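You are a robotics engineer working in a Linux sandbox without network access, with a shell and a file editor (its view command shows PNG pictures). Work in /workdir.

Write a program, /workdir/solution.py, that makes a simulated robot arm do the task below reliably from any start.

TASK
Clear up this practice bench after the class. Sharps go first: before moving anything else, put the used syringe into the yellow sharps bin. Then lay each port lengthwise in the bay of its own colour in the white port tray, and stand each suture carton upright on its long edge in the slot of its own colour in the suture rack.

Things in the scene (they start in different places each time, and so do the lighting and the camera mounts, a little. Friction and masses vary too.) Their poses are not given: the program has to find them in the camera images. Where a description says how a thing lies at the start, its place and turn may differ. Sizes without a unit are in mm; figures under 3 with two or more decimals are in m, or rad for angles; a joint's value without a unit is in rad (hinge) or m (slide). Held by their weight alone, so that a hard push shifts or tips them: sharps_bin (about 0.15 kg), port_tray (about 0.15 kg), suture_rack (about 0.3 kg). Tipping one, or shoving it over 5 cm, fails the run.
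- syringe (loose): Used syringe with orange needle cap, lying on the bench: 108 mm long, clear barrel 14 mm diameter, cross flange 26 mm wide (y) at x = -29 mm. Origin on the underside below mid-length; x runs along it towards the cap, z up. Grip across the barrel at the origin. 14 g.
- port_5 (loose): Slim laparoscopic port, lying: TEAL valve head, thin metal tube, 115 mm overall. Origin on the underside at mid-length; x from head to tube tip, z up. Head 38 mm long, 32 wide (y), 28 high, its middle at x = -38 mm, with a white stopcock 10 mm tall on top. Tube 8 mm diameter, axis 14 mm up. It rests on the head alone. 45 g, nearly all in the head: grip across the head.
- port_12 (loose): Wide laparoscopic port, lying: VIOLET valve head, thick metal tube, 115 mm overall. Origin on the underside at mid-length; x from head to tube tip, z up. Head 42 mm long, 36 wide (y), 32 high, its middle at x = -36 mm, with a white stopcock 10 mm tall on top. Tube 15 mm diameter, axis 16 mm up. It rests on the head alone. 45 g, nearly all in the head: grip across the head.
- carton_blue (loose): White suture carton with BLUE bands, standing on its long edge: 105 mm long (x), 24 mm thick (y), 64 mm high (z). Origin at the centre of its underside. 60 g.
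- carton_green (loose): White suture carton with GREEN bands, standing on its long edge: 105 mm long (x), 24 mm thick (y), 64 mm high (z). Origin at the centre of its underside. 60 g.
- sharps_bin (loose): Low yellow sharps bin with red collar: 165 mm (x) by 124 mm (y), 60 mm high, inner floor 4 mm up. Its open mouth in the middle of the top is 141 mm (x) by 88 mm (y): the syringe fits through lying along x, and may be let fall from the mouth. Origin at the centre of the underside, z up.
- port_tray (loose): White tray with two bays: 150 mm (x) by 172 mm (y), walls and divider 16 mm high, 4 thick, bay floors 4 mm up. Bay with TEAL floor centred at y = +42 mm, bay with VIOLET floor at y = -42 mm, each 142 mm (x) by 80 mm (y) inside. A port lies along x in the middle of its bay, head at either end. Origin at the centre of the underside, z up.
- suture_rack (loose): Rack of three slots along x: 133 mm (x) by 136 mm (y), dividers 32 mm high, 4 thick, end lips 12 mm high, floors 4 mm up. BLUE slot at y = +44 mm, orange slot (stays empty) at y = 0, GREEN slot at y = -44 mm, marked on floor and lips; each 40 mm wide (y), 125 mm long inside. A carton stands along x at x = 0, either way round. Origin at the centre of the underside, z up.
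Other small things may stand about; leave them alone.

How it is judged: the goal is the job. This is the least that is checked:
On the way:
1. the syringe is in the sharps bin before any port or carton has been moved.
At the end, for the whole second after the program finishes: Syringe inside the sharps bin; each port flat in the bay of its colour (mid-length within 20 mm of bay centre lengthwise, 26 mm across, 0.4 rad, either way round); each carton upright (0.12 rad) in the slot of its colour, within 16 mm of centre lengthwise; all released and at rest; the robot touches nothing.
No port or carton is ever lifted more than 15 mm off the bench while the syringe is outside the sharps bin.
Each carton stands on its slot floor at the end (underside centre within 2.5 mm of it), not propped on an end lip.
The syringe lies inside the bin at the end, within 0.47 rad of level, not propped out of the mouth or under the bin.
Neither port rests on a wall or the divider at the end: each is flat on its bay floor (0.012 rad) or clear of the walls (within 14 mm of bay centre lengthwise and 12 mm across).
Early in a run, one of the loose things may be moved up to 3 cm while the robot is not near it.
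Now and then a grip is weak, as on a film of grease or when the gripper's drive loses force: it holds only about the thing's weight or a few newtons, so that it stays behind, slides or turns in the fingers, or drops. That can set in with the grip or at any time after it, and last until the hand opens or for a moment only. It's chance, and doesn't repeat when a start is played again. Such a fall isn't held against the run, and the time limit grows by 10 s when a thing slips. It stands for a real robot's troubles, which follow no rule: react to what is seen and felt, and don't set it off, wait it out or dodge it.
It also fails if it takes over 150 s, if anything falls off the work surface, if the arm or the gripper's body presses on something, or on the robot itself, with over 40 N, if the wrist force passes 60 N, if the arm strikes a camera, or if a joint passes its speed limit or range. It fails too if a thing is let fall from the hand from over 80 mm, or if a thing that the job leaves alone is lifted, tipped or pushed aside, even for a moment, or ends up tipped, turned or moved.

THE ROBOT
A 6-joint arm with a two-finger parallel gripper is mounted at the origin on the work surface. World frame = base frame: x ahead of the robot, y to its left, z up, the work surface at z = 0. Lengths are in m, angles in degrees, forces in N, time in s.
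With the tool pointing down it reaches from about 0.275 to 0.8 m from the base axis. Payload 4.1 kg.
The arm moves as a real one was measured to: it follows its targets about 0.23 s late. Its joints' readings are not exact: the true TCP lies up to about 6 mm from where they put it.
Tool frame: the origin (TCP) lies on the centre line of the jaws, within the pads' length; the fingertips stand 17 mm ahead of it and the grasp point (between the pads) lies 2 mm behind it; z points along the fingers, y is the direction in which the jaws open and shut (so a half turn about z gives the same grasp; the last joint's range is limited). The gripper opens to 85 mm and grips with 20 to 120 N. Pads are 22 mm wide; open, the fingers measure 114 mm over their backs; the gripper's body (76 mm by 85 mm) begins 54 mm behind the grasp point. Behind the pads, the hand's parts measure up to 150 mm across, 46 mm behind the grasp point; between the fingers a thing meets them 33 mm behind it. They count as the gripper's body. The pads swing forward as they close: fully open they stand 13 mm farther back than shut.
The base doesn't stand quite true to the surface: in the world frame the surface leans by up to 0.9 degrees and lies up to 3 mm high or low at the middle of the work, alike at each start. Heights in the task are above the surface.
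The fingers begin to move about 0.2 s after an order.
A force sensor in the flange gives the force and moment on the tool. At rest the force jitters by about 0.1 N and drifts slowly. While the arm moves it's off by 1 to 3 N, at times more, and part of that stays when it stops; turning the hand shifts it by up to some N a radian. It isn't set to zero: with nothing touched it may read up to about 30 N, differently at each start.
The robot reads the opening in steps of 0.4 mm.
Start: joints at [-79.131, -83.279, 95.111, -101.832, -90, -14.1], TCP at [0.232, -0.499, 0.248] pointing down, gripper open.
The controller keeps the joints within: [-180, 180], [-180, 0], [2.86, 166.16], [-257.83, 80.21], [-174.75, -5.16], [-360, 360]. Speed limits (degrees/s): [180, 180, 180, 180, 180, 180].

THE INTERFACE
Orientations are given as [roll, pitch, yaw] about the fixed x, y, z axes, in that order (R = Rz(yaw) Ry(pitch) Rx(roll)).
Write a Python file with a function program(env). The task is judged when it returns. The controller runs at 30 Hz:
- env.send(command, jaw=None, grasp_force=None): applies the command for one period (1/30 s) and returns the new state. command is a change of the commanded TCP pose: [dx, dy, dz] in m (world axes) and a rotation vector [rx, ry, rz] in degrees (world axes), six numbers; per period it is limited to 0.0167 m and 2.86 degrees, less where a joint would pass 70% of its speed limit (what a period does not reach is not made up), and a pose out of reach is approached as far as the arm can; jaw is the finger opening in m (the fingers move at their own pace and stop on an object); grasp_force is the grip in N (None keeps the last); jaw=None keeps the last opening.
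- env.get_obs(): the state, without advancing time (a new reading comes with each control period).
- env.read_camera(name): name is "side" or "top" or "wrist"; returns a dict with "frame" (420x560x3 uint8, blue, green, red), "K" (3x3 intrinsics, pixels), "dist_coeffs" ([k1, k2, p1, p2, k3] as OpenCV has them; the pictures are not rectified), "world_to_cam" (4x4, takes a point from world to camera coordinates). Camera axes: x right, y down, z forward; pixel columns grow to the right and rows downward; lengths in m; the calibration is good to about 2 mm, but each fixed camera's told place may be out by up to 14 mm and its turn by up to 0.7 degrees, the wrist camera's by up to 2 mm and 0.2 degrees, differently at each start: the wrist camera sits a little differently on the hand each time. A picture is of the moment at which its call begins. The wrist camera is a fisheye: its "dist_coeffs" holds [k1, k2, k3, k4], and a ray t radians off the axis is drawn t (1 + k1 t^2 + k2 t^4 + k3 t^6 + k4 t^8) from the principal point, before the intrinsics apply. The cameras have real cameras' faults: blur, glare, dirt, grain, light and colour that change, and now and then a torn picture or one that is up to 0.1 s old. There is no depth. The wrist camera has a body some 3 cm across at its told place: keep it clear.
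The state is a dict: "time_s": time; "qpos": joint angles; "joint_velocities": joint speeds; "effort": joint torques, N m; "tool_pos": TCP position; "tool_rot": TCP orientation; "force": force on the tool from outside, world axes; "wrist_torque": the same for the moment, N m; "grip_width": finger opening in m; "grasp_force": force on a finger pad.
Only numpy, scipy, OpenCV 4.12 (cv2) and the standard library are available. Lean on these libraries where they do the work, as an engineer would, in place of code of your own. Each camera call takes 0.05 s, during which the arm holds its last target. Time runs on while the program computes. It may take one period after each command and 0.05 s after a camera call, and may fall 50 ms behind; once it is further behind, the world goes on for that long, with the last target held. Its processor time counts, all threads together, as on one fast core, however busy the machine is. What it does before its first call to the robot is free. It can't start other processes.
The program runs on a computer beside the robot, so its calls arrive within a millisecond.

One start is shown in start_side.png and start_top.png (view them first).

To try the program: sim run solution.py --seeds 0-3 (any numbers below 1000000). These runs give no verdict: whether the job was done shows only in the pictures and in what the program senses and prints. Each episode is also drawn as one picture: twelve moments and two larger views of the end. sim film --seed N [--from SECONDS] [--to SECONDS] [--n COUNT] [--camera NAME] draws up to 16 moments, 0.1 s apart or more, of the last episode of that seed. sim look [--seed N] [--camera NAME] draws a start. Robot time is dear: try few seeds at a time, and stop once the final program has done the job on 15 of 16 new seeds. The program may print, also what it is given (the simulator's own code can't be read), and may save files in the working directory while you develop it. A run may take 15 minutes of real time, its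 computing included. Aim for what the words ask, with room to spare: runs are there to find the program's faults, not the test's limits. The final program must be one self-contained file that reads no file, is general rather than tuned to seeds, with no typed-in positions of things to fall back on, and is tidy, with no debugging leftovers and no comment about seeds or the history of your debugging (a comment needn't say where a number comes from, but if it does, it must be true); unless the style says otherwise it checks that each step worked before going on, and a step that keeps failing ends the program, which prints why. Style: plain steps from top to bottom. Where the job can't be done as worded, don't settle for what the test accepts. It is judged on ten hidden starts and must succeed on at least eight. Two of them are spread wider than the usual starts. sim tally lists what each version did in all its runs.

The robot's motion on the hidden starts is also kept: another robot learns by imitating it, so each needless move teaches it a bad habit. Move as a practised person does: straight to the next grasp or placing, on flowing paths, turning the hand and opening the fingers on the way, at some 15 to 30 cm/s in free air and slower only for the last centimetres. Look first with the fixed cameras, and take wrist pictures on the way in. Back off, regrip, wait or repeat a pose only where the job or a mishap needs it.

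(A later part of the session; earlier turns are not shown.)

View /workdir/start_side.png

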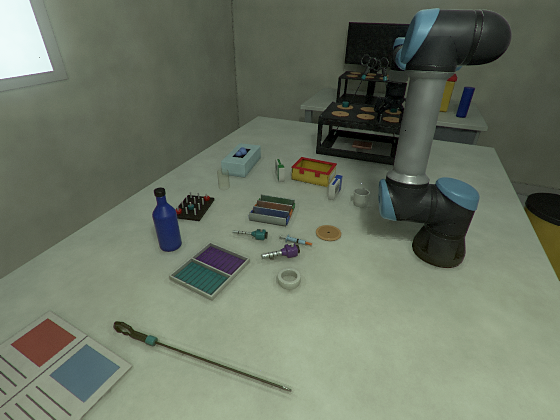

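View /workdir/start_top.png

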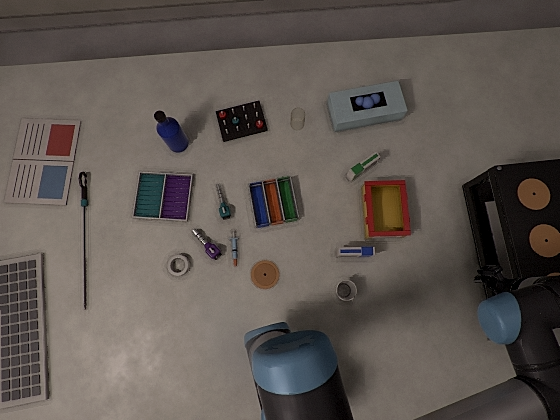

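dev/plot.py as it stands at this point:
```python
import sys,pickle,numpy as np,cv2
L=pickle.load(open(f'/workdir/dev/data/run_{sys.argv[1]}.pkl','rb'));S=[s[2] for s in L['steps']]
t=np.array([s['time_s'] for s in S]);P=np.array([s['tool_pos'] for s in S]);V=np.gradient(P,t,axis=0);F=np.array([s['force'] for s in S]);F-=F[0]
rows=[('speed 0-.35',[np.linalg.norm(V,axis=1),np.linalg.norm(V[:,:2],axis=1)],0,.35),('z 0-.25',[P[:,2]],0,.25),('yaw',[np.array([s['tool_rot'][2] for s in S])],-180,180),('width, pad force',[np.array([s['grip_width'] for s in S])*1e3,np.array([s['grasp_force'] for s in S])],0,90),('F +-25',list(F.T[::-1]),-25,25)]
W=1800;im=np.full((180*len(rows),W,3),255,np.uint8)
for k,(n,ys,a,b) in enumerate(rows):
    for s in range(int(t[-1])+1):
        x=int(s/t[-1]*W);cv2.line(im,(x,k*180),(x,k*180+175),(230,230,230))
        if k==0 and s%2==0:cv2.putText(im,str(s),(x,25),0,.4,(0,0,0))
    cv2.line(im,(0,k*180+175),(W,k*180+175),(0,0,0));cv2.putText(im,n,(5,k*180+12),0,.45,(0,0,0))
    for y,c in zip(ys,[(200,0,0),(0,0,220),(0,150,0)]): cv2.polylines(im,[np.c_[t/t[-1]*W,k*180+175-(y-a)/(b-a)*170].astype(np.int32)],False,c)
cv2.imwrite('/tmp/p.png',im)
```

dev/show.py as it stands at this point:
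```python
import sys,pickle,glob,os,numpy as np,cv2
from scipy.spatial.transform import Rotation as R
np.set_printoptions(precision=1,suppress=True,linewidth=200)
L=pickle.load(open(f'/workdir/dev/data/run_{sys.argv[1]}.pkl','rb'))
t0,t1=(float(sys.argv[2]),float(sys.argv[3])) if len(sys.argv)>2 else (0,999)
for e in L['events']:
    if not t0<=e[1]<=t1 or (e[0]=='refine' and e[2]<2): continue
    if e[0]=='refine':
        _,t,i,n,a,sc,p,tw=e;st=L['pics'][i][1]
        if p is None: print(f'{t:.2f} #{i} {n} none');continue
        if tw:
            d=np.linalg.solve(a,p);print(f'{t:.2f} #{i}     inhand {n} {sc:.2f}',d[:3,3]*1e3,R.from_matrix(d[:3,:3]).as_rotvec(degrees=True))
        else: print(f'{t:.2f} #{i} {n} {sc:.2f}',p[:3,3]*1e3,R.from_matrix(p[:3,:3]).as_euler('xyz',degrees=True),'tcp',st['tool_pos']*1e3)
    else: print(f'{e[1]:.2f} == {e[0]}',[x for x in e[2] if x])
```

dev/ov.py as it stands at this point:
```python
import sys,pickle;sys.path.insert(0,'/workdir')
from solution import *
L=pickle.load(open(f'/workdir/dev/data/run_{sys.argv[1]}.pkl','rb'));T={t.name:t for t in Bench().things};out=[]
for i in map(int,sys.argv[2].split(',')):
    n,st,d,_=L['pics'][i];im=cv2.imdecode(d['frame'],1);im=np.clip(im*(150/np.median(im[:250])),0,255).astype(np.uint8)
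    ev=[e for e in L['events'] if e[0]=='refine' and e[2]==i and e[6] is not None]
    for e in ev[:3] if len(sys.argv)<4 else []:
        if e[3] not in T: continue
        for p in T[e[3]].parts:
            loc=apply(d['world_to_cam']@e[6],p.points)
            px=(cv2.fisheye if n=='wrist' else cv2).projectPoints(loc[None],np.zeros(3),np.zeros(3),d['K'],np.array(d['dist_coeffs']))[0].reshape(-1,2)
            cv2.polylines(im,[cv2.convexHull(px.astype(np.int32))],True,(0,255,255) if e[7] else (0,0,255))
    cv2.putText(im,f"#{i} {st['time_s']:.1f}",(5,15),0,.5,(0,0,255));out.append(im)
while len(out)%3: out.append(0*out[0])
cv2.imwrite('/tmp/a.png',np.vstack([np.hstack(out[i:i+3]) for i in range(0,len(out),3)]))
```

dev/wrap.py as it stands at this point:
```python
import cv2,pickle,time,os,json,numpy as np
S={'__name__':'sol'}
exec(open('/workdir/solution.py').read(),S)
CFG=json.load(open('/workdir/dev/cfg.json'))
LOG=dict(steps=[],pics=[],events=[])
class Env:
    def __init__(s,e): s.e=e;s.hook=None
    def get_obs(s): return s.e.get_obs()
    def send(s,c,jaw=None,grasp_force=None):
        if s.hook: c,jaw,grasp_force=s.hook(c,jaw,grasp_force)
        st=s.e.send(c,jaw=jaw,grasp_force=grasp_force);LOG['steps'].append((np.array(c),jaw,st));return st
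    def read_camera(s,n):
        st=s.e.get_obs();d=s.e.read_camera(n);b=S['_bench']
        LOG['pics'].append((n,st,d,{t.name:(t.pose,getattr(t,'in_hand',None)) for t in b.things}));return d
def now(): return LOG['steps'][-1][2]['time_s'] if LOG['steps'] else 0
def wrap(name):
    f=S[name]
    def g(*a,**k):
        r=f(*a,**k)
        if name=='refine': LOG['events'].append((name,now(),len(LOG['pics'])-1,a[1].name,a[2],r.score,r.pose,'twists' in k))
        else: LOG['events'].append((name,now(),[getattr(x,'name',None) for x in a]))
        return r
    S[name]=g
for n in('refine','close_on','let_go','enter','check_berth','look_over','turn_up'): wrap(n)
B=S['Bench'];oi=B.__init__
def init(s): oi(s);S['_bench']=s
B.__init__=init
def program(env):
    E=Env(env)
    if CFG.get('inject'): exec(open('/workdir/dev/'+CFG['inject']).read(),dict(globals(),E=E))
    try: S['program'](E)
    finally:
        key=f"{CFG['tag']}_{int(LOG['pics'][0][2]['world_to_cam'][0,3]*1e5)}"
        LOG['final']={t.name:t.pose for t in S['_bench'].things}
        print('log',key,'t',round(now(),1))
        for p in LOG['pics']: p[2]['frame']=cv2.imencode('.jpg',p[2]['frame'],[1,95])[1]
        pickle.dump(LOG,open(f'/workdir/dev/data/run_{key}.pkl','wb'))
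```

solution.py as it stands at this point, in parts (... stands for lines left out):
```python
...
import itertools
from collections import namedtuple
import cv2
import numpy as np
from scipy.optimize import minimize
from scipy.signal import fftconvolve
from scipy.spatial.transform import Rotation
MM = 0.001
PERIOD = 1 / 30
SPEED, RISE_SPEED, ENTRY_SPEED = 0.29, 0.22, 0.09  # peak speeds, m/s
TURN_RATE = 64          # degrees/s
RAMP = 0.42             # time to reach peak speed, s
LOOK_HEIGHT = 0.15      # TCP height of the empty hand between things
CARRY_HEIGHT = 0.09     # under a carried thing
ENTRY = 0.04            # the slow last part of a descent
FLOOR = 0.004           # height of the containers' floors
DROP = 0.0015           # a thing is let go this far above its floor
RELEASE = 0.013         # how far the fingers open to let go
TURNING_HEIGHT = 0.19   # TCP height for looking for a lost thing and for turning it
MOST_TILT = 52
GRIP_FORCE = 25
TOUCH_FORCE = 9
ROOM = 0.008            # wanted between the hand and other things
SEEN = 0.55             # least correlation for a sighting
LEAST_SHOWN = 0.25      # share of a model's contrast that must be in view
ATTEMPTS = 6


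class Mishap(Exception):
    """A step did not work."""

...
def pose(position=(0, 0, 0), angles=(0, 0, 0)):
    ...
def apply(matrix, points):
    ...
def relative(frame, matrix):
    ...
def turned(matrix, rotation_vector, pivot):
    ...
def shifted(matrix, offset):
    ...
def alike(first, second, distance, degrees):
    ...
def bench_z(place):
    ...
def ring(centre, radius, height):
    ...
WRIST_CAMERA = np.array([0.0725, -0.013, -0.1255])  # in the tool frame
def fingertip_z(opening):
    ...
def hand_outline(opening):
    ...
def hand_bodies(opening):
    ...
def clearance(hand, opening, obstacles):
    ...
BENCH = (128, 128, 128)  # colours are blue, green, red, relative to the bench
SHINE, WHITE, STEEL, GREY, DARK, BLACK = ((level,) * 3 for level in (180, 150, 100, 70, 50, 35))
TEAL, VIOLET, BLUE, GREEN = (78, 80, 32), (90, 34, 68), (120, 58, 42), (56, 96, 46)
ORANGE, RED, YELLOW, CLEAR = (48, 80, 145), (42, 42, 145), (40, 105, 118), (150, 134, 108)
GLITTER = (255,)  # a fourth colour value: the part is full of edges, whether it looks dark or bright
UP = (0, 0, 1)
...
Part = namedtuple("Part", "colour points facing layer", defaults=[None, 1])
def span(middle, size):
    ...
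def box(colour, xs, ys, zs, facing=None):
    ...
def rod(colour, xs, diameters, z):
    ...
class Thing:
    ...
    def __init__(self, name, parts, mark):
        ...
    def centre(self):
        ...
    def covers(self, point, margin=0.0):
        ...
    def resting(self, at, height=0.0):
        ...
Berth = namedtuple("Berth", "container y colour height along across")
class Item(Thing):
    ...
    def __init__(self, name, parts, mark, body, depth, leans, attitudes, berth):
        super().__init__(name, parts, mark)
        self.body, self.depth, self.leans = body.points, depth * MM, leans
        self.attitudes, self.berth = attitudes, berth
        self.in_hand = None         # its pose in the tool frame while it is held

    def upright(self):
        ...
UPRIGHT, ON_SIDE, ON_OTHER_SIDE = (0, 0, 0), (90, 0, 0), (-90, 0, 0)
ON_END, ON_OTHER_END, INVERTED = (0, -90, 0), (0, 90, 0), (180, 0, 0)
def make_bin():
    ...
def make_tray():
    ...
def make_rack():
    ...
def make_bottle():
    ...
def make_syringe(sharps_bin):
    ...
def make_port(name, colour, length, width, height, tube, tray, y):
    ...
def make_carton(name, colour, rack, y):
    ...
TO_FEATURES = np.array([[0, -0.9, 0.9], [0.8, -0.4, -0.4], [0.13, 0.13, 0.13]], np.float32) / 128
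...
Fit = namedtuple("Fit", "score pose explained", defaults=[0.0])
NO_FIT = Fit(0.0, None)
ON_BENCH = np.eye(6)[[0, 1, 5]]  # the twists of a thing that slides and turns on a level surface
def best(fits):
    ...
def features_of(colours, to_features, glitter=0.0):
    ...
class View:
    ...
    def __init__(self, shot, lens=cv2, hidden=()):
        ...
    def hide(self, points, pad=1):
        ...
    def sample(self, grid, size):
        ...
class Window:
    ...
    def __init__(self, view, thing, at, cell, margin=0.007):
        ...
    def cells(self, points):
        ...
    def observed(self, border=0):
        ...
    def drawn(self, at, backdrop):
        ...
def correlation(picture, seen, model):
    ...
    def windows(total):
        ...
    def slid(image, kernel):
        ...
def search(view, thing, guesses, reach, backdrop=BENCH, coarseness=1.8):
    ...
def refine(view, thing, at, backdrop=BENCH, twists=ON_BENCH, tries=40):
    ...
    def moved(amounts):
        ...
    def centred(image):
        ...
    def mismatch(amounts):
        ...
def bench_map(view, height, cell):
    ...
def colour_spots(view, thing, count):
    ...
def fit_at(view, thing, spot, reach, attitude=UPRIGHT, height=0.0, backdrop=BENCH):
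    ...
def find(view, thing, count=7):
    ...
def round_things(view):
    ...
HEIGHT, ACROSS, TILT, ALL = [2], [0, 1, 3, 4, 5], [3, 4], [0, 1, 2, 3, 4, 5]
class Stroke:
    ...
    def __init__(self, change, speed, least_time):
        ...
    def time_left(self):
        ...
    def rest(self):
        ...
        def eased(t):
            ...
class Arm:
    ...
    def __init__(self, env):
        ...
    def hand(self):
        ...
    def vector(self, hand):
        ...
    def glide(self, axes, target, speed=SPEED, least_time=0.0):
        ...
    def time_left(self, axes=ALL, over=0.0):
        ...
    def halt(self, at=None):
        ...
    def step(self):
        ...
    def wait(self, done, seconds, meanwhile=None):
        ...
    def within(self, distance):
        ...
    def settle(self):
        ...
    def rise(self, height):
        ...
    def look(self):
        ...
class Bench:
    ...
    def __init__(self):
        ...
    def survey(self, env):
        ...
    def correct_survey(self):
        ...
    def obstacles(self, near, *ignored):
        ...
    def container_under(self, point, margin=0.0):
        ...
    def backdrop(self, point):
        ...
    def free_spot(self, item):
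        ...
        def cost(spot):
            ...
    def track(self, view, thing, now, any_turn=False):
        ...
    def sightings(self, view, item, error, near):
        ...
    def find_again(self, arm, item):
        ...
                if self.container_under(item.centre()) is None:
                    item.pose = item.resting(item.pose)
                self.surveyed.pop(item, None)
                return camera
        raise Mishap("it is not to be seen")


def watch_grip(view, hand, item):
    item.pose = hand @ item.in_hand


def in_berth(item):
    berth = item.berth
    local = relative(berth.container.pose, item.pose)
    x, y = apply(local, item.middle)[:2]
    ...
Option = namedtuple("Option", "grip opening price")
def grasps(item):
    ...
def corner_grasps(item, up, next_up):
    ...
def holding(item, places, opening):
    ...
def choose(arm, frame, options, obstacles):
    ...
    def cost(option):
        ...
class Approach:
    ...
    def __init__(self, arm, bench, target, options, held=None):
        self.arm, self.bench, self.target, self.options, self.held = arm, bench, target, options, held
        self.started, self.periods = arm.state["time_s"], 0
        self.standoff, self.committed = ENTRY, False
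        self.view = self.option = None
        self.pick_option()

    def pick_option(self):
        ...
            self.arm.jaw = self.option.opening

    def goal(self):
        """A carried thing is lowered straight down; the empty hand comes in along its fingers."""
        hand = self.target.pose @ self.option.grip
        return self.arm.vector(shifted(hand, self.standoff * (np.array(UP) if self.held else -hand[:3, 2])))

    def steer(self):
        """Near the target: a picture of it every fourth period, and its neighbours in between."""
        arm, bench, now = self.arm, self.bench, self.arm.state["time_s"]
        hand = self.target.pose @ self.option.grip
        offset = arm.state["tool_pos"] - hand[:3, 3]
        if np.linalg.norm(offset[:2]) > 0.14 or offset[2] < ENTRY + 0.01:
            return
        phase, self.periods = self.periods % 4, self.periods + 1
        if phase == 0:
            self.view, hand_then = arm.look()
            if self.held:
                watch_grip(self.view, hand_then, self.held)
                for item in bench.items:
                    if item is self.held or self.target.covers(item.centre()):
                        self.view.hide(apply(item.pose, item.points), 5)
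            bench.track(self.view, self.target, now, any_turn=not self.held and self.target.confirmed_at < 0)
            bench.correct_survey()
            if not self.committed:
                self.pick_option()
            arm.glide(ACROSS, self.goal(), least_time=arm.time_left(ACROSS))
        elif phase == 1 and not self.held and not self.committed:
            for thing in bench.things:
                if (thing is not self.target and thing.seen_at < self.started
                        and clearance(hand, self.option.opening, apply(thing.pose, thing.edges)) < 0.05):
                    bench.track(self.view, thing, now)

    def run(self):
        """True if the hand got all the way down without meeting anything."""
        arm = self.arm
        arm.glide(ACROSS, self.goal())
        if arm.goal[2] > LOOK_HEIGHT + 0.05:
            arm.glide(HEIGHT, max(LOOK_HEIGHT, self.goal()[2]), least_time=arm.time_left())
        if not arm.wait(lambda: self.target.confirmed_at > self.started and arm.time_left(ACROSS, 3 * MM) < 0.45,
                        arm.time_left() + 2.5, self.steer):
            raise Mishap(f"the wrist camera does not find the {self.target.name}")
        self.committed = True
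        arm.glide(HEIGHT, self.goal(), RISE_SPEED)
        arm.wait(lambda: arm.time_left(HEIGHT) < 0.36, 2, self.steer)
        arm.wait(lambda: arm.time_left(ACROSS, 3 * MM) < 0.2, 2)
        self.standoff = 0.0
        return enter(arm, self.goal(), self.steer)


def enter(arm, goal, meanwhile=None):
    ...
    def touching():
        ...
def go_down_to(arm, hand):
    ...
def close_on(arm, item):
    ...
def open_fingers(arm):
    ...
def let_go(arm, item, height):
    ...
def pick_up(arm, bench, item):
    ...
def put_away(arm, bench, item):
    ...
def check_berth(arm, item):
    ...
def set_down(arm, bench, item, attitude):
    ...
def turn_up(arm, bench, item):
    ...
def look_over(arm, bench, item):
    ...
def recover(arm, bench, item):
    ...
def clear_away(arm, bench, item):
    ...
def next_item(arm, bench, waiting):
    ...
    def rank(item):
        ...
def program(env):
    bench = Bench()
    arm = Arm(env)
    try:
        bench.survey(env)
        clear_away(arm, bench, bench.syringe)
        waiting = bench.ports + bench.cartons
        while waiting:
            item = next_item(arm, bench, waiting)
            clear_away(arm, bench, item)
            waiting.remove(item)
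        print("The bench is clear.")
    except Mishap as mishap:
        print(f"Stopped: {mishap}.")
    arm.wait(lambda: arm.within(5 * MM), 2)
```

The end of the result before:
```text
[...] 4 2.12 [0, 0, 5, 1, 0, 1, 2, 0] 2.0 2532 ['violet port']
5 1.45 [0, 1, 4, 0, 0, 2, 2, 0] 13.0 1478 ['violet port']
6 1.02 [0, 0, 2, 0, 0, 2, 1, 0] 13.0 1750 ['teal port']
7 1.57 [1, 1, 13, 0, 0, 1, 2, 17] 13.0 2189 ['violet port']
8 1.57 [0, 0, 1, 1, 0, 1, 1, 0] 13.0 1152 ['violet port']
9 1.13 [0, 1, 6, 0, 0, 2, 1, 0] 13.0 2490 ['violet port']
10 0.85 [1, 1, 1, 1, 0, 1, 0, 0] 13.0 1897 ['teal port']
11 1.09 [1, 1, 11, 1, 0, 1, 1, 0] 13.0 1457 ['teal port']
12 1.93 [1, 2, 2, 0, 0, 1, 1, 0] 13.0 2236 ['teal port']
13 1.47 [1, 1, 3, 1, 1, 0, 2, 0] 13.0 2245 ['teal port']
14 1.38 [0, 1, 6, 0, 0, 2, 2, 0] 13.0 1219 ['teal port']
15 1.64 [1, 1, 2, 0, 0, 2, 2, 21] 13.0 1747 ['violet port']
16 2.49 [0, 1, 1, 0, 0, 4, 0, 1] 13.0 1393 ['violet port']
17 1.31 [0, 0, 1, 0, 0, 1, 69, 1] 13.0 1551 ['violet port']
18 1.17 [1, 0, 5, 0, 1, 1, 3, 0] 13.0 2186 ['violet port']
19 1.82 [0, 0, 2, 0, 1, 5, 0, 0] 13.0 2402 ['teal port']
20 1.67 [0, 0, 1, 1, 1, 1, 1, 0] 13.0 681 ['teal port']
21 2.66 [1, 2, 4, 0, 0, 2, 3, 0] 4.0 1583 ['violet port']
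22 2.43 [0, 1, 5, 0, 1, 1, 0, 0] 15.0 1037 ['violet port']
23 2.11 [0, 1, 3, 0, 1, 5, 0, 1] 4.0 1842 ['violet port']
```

```bash
cd /workdir; python3 - <<'E'
s=open('solution.py').read()
def rep(a,b):
    global s
    assert s.count(a)==1,(a,s.count(a));s=s.replace(a,b)
rep('''def watch_grip(view, hand, item):
    item.pose = hand @ item.in_hand
''','''def slipped(in_hand, slide, turn):
    """The pose in the tool frame after sliding out along the fingers and turning between the pads."""
    return shifted(turned(in_hand, (0, turn, 0), np.array([0, 0, 0.008])), (0, 0, slide))


def seen_in_hand(view, hand, item):
    """The held item's pose in the tool frame; the believed one unless the picture clearly shows a slip."""
    window = Window(view, item, hand @ item.in_hand, 1.3 * item.cell, 0.025)
    picture, seen = window.observed()

    def mismatch(amounts):
        """Only the inside of the item's outline counts, since anything may pass behind it."""
        at = hand @ slipped(item.in_hand, 4 * MM * amounts[0], 10 * amounts[1])
        model = window.drawn(at, BLACK)[..., :3]
        inside = seen & (window.drawn(at, WHITE)[..., 2] - model[..., 2] < 0.03)
        if inside.sum() < 60:
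            return 0.0
        first, second = (values - values.mean(0) for values in (picture[inside, :3], model[inside]))
        return -(first * second).sum() / (np.linalg.norm(first) * np.linalg.norm(second) + 1e-6)

    believed = -mismatch((0, 0))
    start = min(itertools.product((0, 1.5, 3), (-4, -2, 0, 2, 4)), key=mismatch)
    result = minimize(mismatch, start, method="Nelder-Mead",
                      options=dict(initial_simplex=start + np.array([(0, 0), (0.7, 0), (0, 0.7)]), maxfev=18))
    return believed, -result.fun, result.x * (4, 10)


def watch_grip(view, hand, item):
    item.pose = hand @ item.in_hand
''')
rep("LEAST_SHOWN = 0.25 ","LEAST_SHOWN = 0.18 ")
open('solution.py','w').write(s)
E
cat > dev/t12.py <<'E'
import sys,pickle,time;sys.path.insert(0,'/workdir')
from solution import *
cv2.setNumThreads(1);np.set_printoptions(precision=1,suppress=True,linewidth=220)
T={t.name:t for t in Bench().things}
for key in sys.argv[1:]:
  L=pickle.load(open(f'/workdir/dev/data/run_{key}.pkl','rb'))
  for i,(n,s,d,P) in enumerate(L['pics']):
    for k,(p,ih) in P.items():
        if ih is None or n!='wrist' or i%2: continue
        H=pose(s['tool_pos'],s['tool_rot']);v=View(dict(d,frame=cv2.imdecode(d['frame'],1)),cv2.fisheye,[apply(H,b) for b in hand_bodies(s['grip_width'])])
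        o=''
        for e in((0,0),(-.008,0),(0,-25),(0,25)):
            T[k].in_hand=slipped(ih,*e);t=time.process_time();a,b,x=seen_in_hand(v,H,T[k]);t=time.process_time()-t
            o+=f' | {a:.2f} {b:.2f} {x[0]:5.1f} {x[1]:5.1f}'
        print(i,k[:6],o,round(t*1e3))
E
OMP_NUM_THREADS=1 python3 dev/t12.py b_930
```

```text
10 syring  | 0.94 0.94   1.3  -1.8 | 0.85 0.95   7.1   0.7 | 0.94 0.98  -4.2  -7.7 | -0.00 -0.00   0.0 -40.0 62
12 syring  | 0.94 0.94  -0.0  -2.5 | 0.83 0.95  13.1   5.8 | 0.93 0.97  -3.5  -7.3 | -0.00 -0.00   0.0 -40.0 37
32 violet  | 0.63 0.68  12.1   3.2 | 0.53 0.73  16.4   0.9 | 0.63 0.69  13.2  40.9 | 0.52 0.76  10.6 -21.8 55
34 violet  | 0.66 0.72   9.2   1.1 | 0.51 0.79  16.2   0.0 | 0.62 0.73  11.9  40.4 | 0.48 0.79  11.3 -20.9 54
36 violet  | 0.74 0.82   9.1   8.4 | 0.49 0.86  16.6   5.9 | 0.62 0.82  14.8  40.0 | 0.35 0.86   6.5 -19.5 52
38 violet  | 0.78 0.86   8.4   8.1 | 0.51 0.89  21.8   7.0 | 0.63 0.87  15.3  38.9 | 0.35 0.89  15.1 -11.8 47
48 teal p  | 0.28 0.56   4.0  10.5 | 0.27 0.60  16.4  10.2 | 0.05 0.54   5.3  36.5 | 0.25 0.52   7.8  -8.8 42
50 teal p  | 0.29 0.59   4.0  10.5 | 0.25 0.63  13.3  10.6 | 0.11 0.55   6.1  40.7 | 0.35 0.57   3.7 -13.6 45
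52 teal p  | 0.32 0.60   5.3  16.5 | 0.25 0.67  13.7  11.4 | 0.09 0.60   4.9  42.2 | 0.42 0.60   3.7 -13.6 40
54 teal p  | 0.33 0.69   5.3  16.5 | 0.20 0.71  14.0  13.7 | 0.21 0.69   4.7  43.3 | 0.52 0.68   5.8  -4.2 79
56 teal p  | 0.42 0.70   6.1  20.5 | 0.40 0.74  13.8  11.2 | 0.26 0.71   4.9  42.2 | 0.51 0.70   8.7  -6.4 76
58 teal p  | 0.41 0.72   5.8  20.2 | 0.39 0.75  13.8  11.2 | 0.25 0.73   4.9  42.2 | 0.52 0.71   8.5  -2.2 61
60 teal p  | 0.41 0.75   6.3  17.4 | 0.32 0.77  13.8  11.2 | 0.29 0.74   5.0  41.2 | 0.56 0.74   5.8  -5.4 115
78 green   | 0.76 0.82   6.0   0.0 | 0.67 0.81  12.3   1.5 | 0.65 0.81   5.8  24.4 | 0.48 0.82  16.6 -19.9 120
80 green   | 0.82 0.88   6.0   0.0 | 0.73 0.87  10.4  -0.9 | 0.70 0.86   6.2  24.4 | 0.47 0.86  12.1 -22.2 120
82 green   | 0.83 0.89   6.0   0.0 | 0.74 0.88  10.2   0.2 | 0.71 0.88   6.2  24.4 | 0.50 0.87  11.9 -23.9 66
100 blue c  | 0.86 0.89   5.1   2.6 | 0.74 0.90  14.1   2.1 | 0.40 0.90  11.3  29.2 | 0.41 0.91  13.1 -18.2 45
102 blue c  | 0.87 0.89   5.1   2.6 | 0.75 0.90  13.7   0.4 | 0.38 0.89   8.0  28.8 | 0.27 0.91  10.5 -19.8 44
104 blue c  | 0.86 0.90   5.5   2.2 | 0.66 0.91  17.6   3.0 | 0.40 0.88   3.0  27.0 | 0.30 0.91  12.5 -19.1 39
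```

```bash
cd /workdir; python3 - <<'E'
s=open('solution.py').read()
def rep(a,b):
    global s
    assert s.count(a)==1,(a,s.count(a));s=s.replace(a,b)
a=s.index("def seen_in_hand");b=s.index("def watch_grip");s=s[:a]+s[b:]
rep('''        self.standoff, self.committed = ENTRY, False
''','''        self.standoff, self.committed = ENTRY, False
        self.filled = any(item.stowed and item.berth.container is target for item in bench.items)
''')
rep("lambda: self.target.confirmed_at > self.started and arm.time_left(ACROSS, 3 * MM) < 0.45,\n                        arm","lambda: self.sure() and arm.time_left(ACROSS, 3 * MM) < 0.45, arm")
rep('''    def steer(self):''','''    def sure(self):
        """A container that was found for an earlier item may now be hidden by that item and the held one."""
        return self.target.confirmed_at > self.started or self.filled

    def steer(self):''')
rep("        self.in_hand = None         # its pose in the tool frame while it is held\n","        self.in_hand = None         # its pose in the tool frame while it is held\n        self.stowed = False\n")
rep("            waiting.remove(item)\n","            item.stowed = True\n            waiting.remove(item)\n")
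open('solution.py','w').write(s)
E
cat > dev/inj1.py <<'E'
f=S['close_on'];todo=dict(CFG['slips'])
def g(arm,item):
    f(arm,item)
    if item.name in todo:
        a,b=todo.pop(item.name);item.in_hand=S['slipped'](item.in_hand,-a*1e-3,b)
S['close_on']=g
E
echo '{"tag":"c","inject":"inj1.py","slips":{"violet port":[10,0],"teal port":[0,25],"blue carton":[12,0],"green carton":[0,20]}}' > dev/cfg.json; sim run dev/wrap.py --seeds 2; k=$(ls -t dev/data/run_c* | head -1 | sed 's/.*run_//;s/.pkl//'); python3 dev/plot.py $k; cp $(ls -t pics/film*|head -1) /tmp/f.png
```

View /tmp/p.png

View /tmp/f.png

```text
seed 2: ran (28.53 s, 9.1 s of it while the program computed)
  peaks (forces smoothed over 0.04 s; joint_speed as a share of its limit): {'wrist_N': 29.01, 'joint_speed': 0.41}
  printed:
    17.3 s, violet port: it is not seen in its place.
    18.4 s, violet port: it is not to be seen.
    19.8 s, violet port: it is not to be seen.
    21.7 s, violet port: it is not to be seen.
    24.1 s, violet port: it is not to be seen.
    25.6 s, violet port: it is not to be seen.
    Stopped: the violet port could not be put away in 6 attempts.
    log c_1967 t 18.4
seed 2 drawn, picture: /workdir/pics/film_32_2.png
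1 run
```

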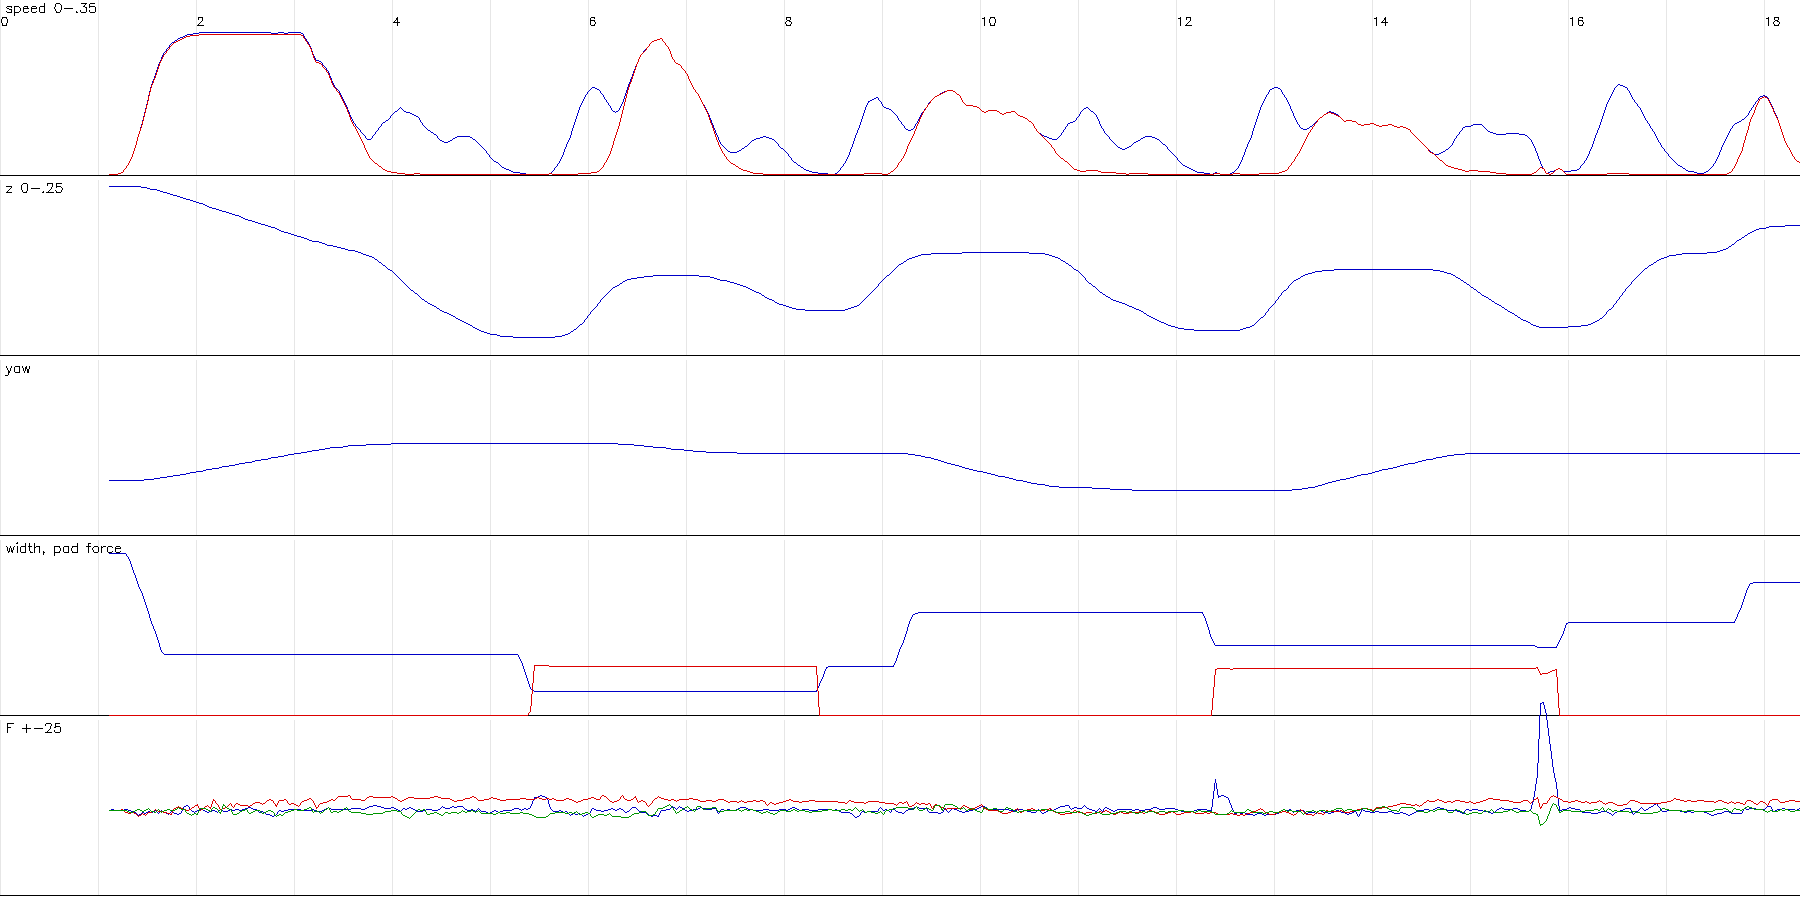

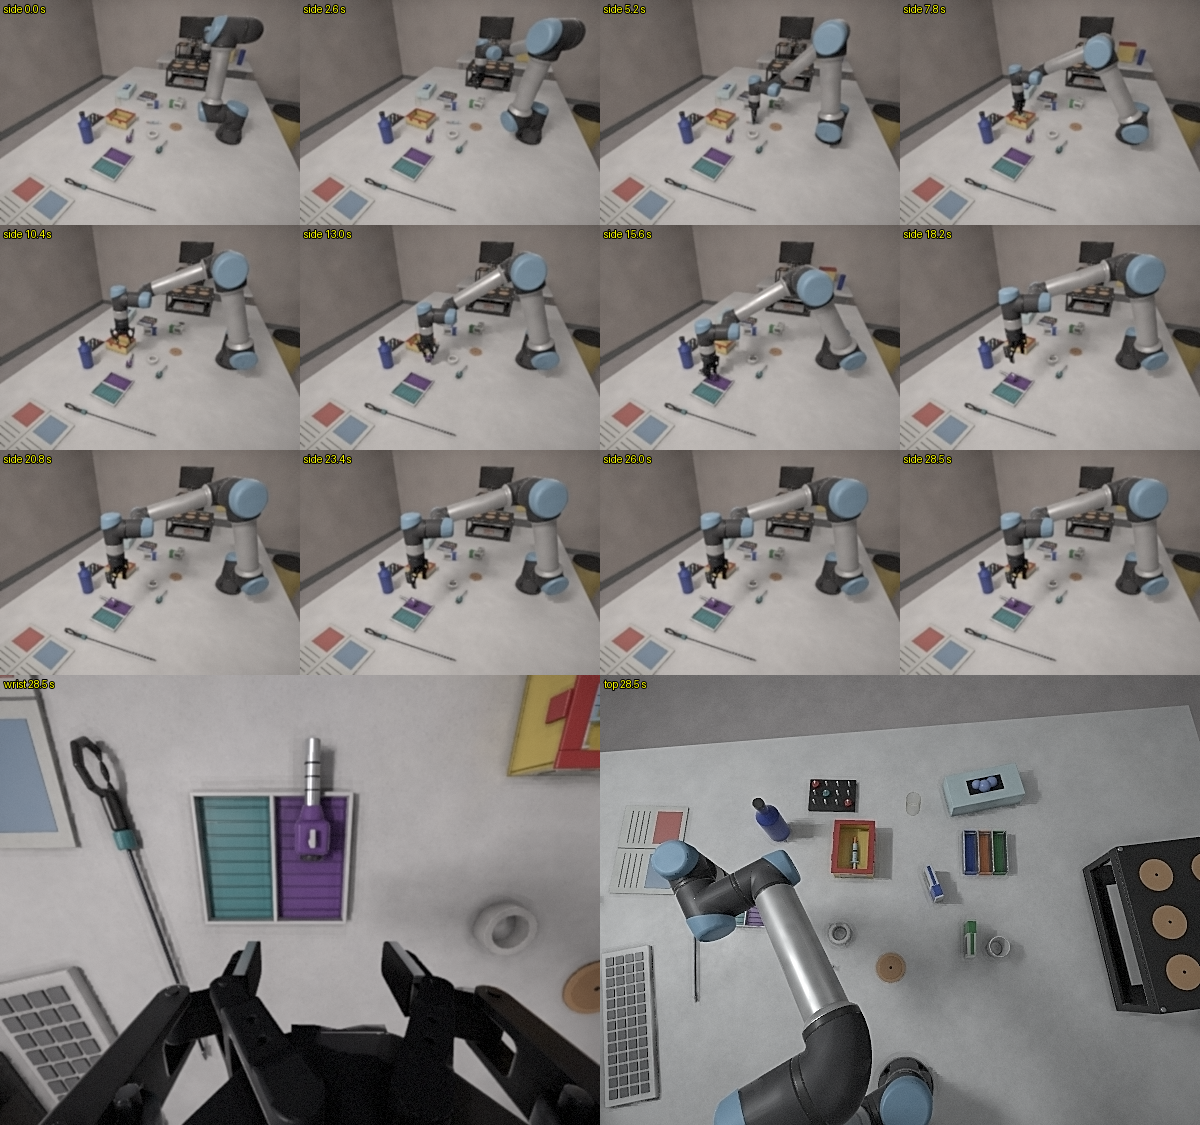

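```bash
cd /workdir; python3 dev/show.py c_1967 8.5 18.5 2>/dev/null| head -50;  python3 dev/ov.py c_1967 14,15,16,17,18,19,20,21,22
```

View /tmp/a.png

```text
8.87 == let_go ['syringe']
8.87 #13 syringe 0.77 [683.9  91.9  13. ] [-0.  0. -6.] tcp [690.2  90.4  87.5]
8.87 == check_berth ['syringe']
9.72 #14 violet port none
9.90 #15 violet port none
10.08 #16 violet port 0.73 [552.2 275.4   7.9] [ 0.   0.  98.3] tcp [617.  186.5 150.1]
10.27 #17 violet port 0.68 [552.  275.9   7.9] [ 0.   0.  98.4] tcp [602.2 205.8 150.1]
10.45 #18 violet port 0.60 [551.5 275.5   7.9] [  0.   0. 100.] tcp [587.7 224.5 150.1]
10.63 #19 violet port 0.55 [551.2 275.3   7.9] [  0.    0.  100.2] tcp [573.9 237.3 149. ]
10.82 #20 violet port 0.56 [552.6 276.7   7.9] [ 0.   0.  96.4] tcp [563.3 240.  140.9]
11.10 #21 violet port 0.60 [553.4 277.1   7.9] [ 0.   0.  94.4] tcp [558.6 239.8 108.8]
11.28 #22 violet port 0.66 [554.  276.1   7.9] [ 0.   0.  94.7] tcp [557.3 240.1  87.2]
12.07 == enter []
12.40 == close_on ['violet port']
13.75 #24 port tray none
13.93 #25 port tray none
14.12 #26 port tray 0.82 [557.8 422.2   8.6] [ 0.   0.  -6.5] tcp [573.4 334.4 125.6]
14.30 #27 port tray 0.78 [558.1 423.6   8.6] [ 0.   0.  -6.3] tcp [576.6 353.2 125.7]
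14.48 #28 port tray 0.75 [556.6 426.3   8.6] [ 0.  0. -6.] tcp [580.  369.4 125.7]
14.67 #29 port tray 0.79 [557.7 424.7   8.6] [ 0.   0.  -7.1] tcp [583.9 378.4 124.4]
14.85 #30 port tray 0.81 [558.3 424.1   8.6] [ 0.   0.  -7.3] tcp [587.  380.7 115.7]
15.03 #31 port tray 0.82 [558.5 424.4   8.6] [ 0.   0.  -7.7] tcp [588.4 379.9  98.1]
15.68 == enter []
16.52 == let_go ['violet port']
16.52 #32 violet port none
16.67 #33 violet port none
16.82 #34 violet port 0.37 [566.2 410.5  11.8] [ -0.1   0.1 113. ] tcp [589.7 378.2 129.5]
16.97 #35 violet port 0.34 [478.  373.2  11.8] [  -0.1    0.1 -152.3] tcp [589.5 378.1 141.8]
17.12 #36 violet port 0.31 [468.1 374.8  11.8] [  -0.1    0.1 -161.8] tcp [589.3 378.1 147.4]
18.37 #37 violet port 0.45 [616.4 375.9  12.2] [ 0.  0. -6.] tcp [526.5 386.8 190.1]
18.37 #37 violet port 0.45 [616.8 376.3  24.2] [ 0.   0.  -5.8] tcp [526.5 386.8 190.1]
18.37 #37 violet port 0.45 [601.4 377.9  69.3] [-13.4 -90.    0. ] tcp [526.5 386.8 190.1]
18.37 #37 violet port 0.42 [602.4 377.8  81.3] [-15.2 -90.    0. ] tcp [526.5 386.8 190.1]
18.37 #37 violet port none
18.37 #37 violet port none
18.37 #37 violet port none
18.37 #37 violet port 0.19 [672.8 597.6  68.9] [105.4 -90.    0. ] tcp [526.5 386.8 190.1]
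18.37 #37 violet port 0.27 [573.5 574.    9.6] [   0.     0.  -177.4] tcp [526.5 386.8 190.1]
18.37 #37 violet port 0.25 [574.8 555.8  27.6] [  90.     0.  -179.4] tcp [526.5 386.8 190.1]
18.37 #37 violet port 0.25 [578.  585.9  27.6] [-90.    0.  176.5] tcp [526.5 386.8 190.1]
18.37 #38 violet port 0.30 [622.4 644.1  10.5] [ 0.   0.  90.7] tcp [523.7 387.  190. ]
18.37 #38 violet port 0.33 [571.1 601.9  28.5] [ 90.    0.  167.9] tcp [523.7 387.  190. ]
18.37 #38 violet port 0.28 [634.7 639.4  28.5] [-90.    0.   79.1] tcp [523.7 387.  190. ]
18.37 #38 violet port 0.32 [603.3 593.8  67.5] [-92.4 -90.    0. ] tcp [523.7 387.  190. ]
18.37 #38 violet port 0.34 [709.6 384.3  10. ] [ 0.   0.  10.1] tcp [523.7 387.  190. ]
18.37 #38 violet port 0.32 [658.1 431.4  28. ] [90.  0. 93.] tcp [523.7 387.  190. ]
18.37 #38 violet port 0.39 [687.3 351.1  28. ] [-90.    0.  -51.6] tcp [523.7 387.  190. ]
18.37 #38 violet port 0.34 [662.9 373.   67. ] [-160.3  -90.     0. ] tcp [523.7 387.  190. ]
18.37 #39 violet port 0.35 [ 331.2 -618.1    8.9] [  0.   0. -92.] tcp [523.7 387.  190. ]
18.37 #39 violet port 0.29 [ 341.1 -615.    26.9] [ 90.    0.  -91.8] tcp [523.7 387.  190. ]
```

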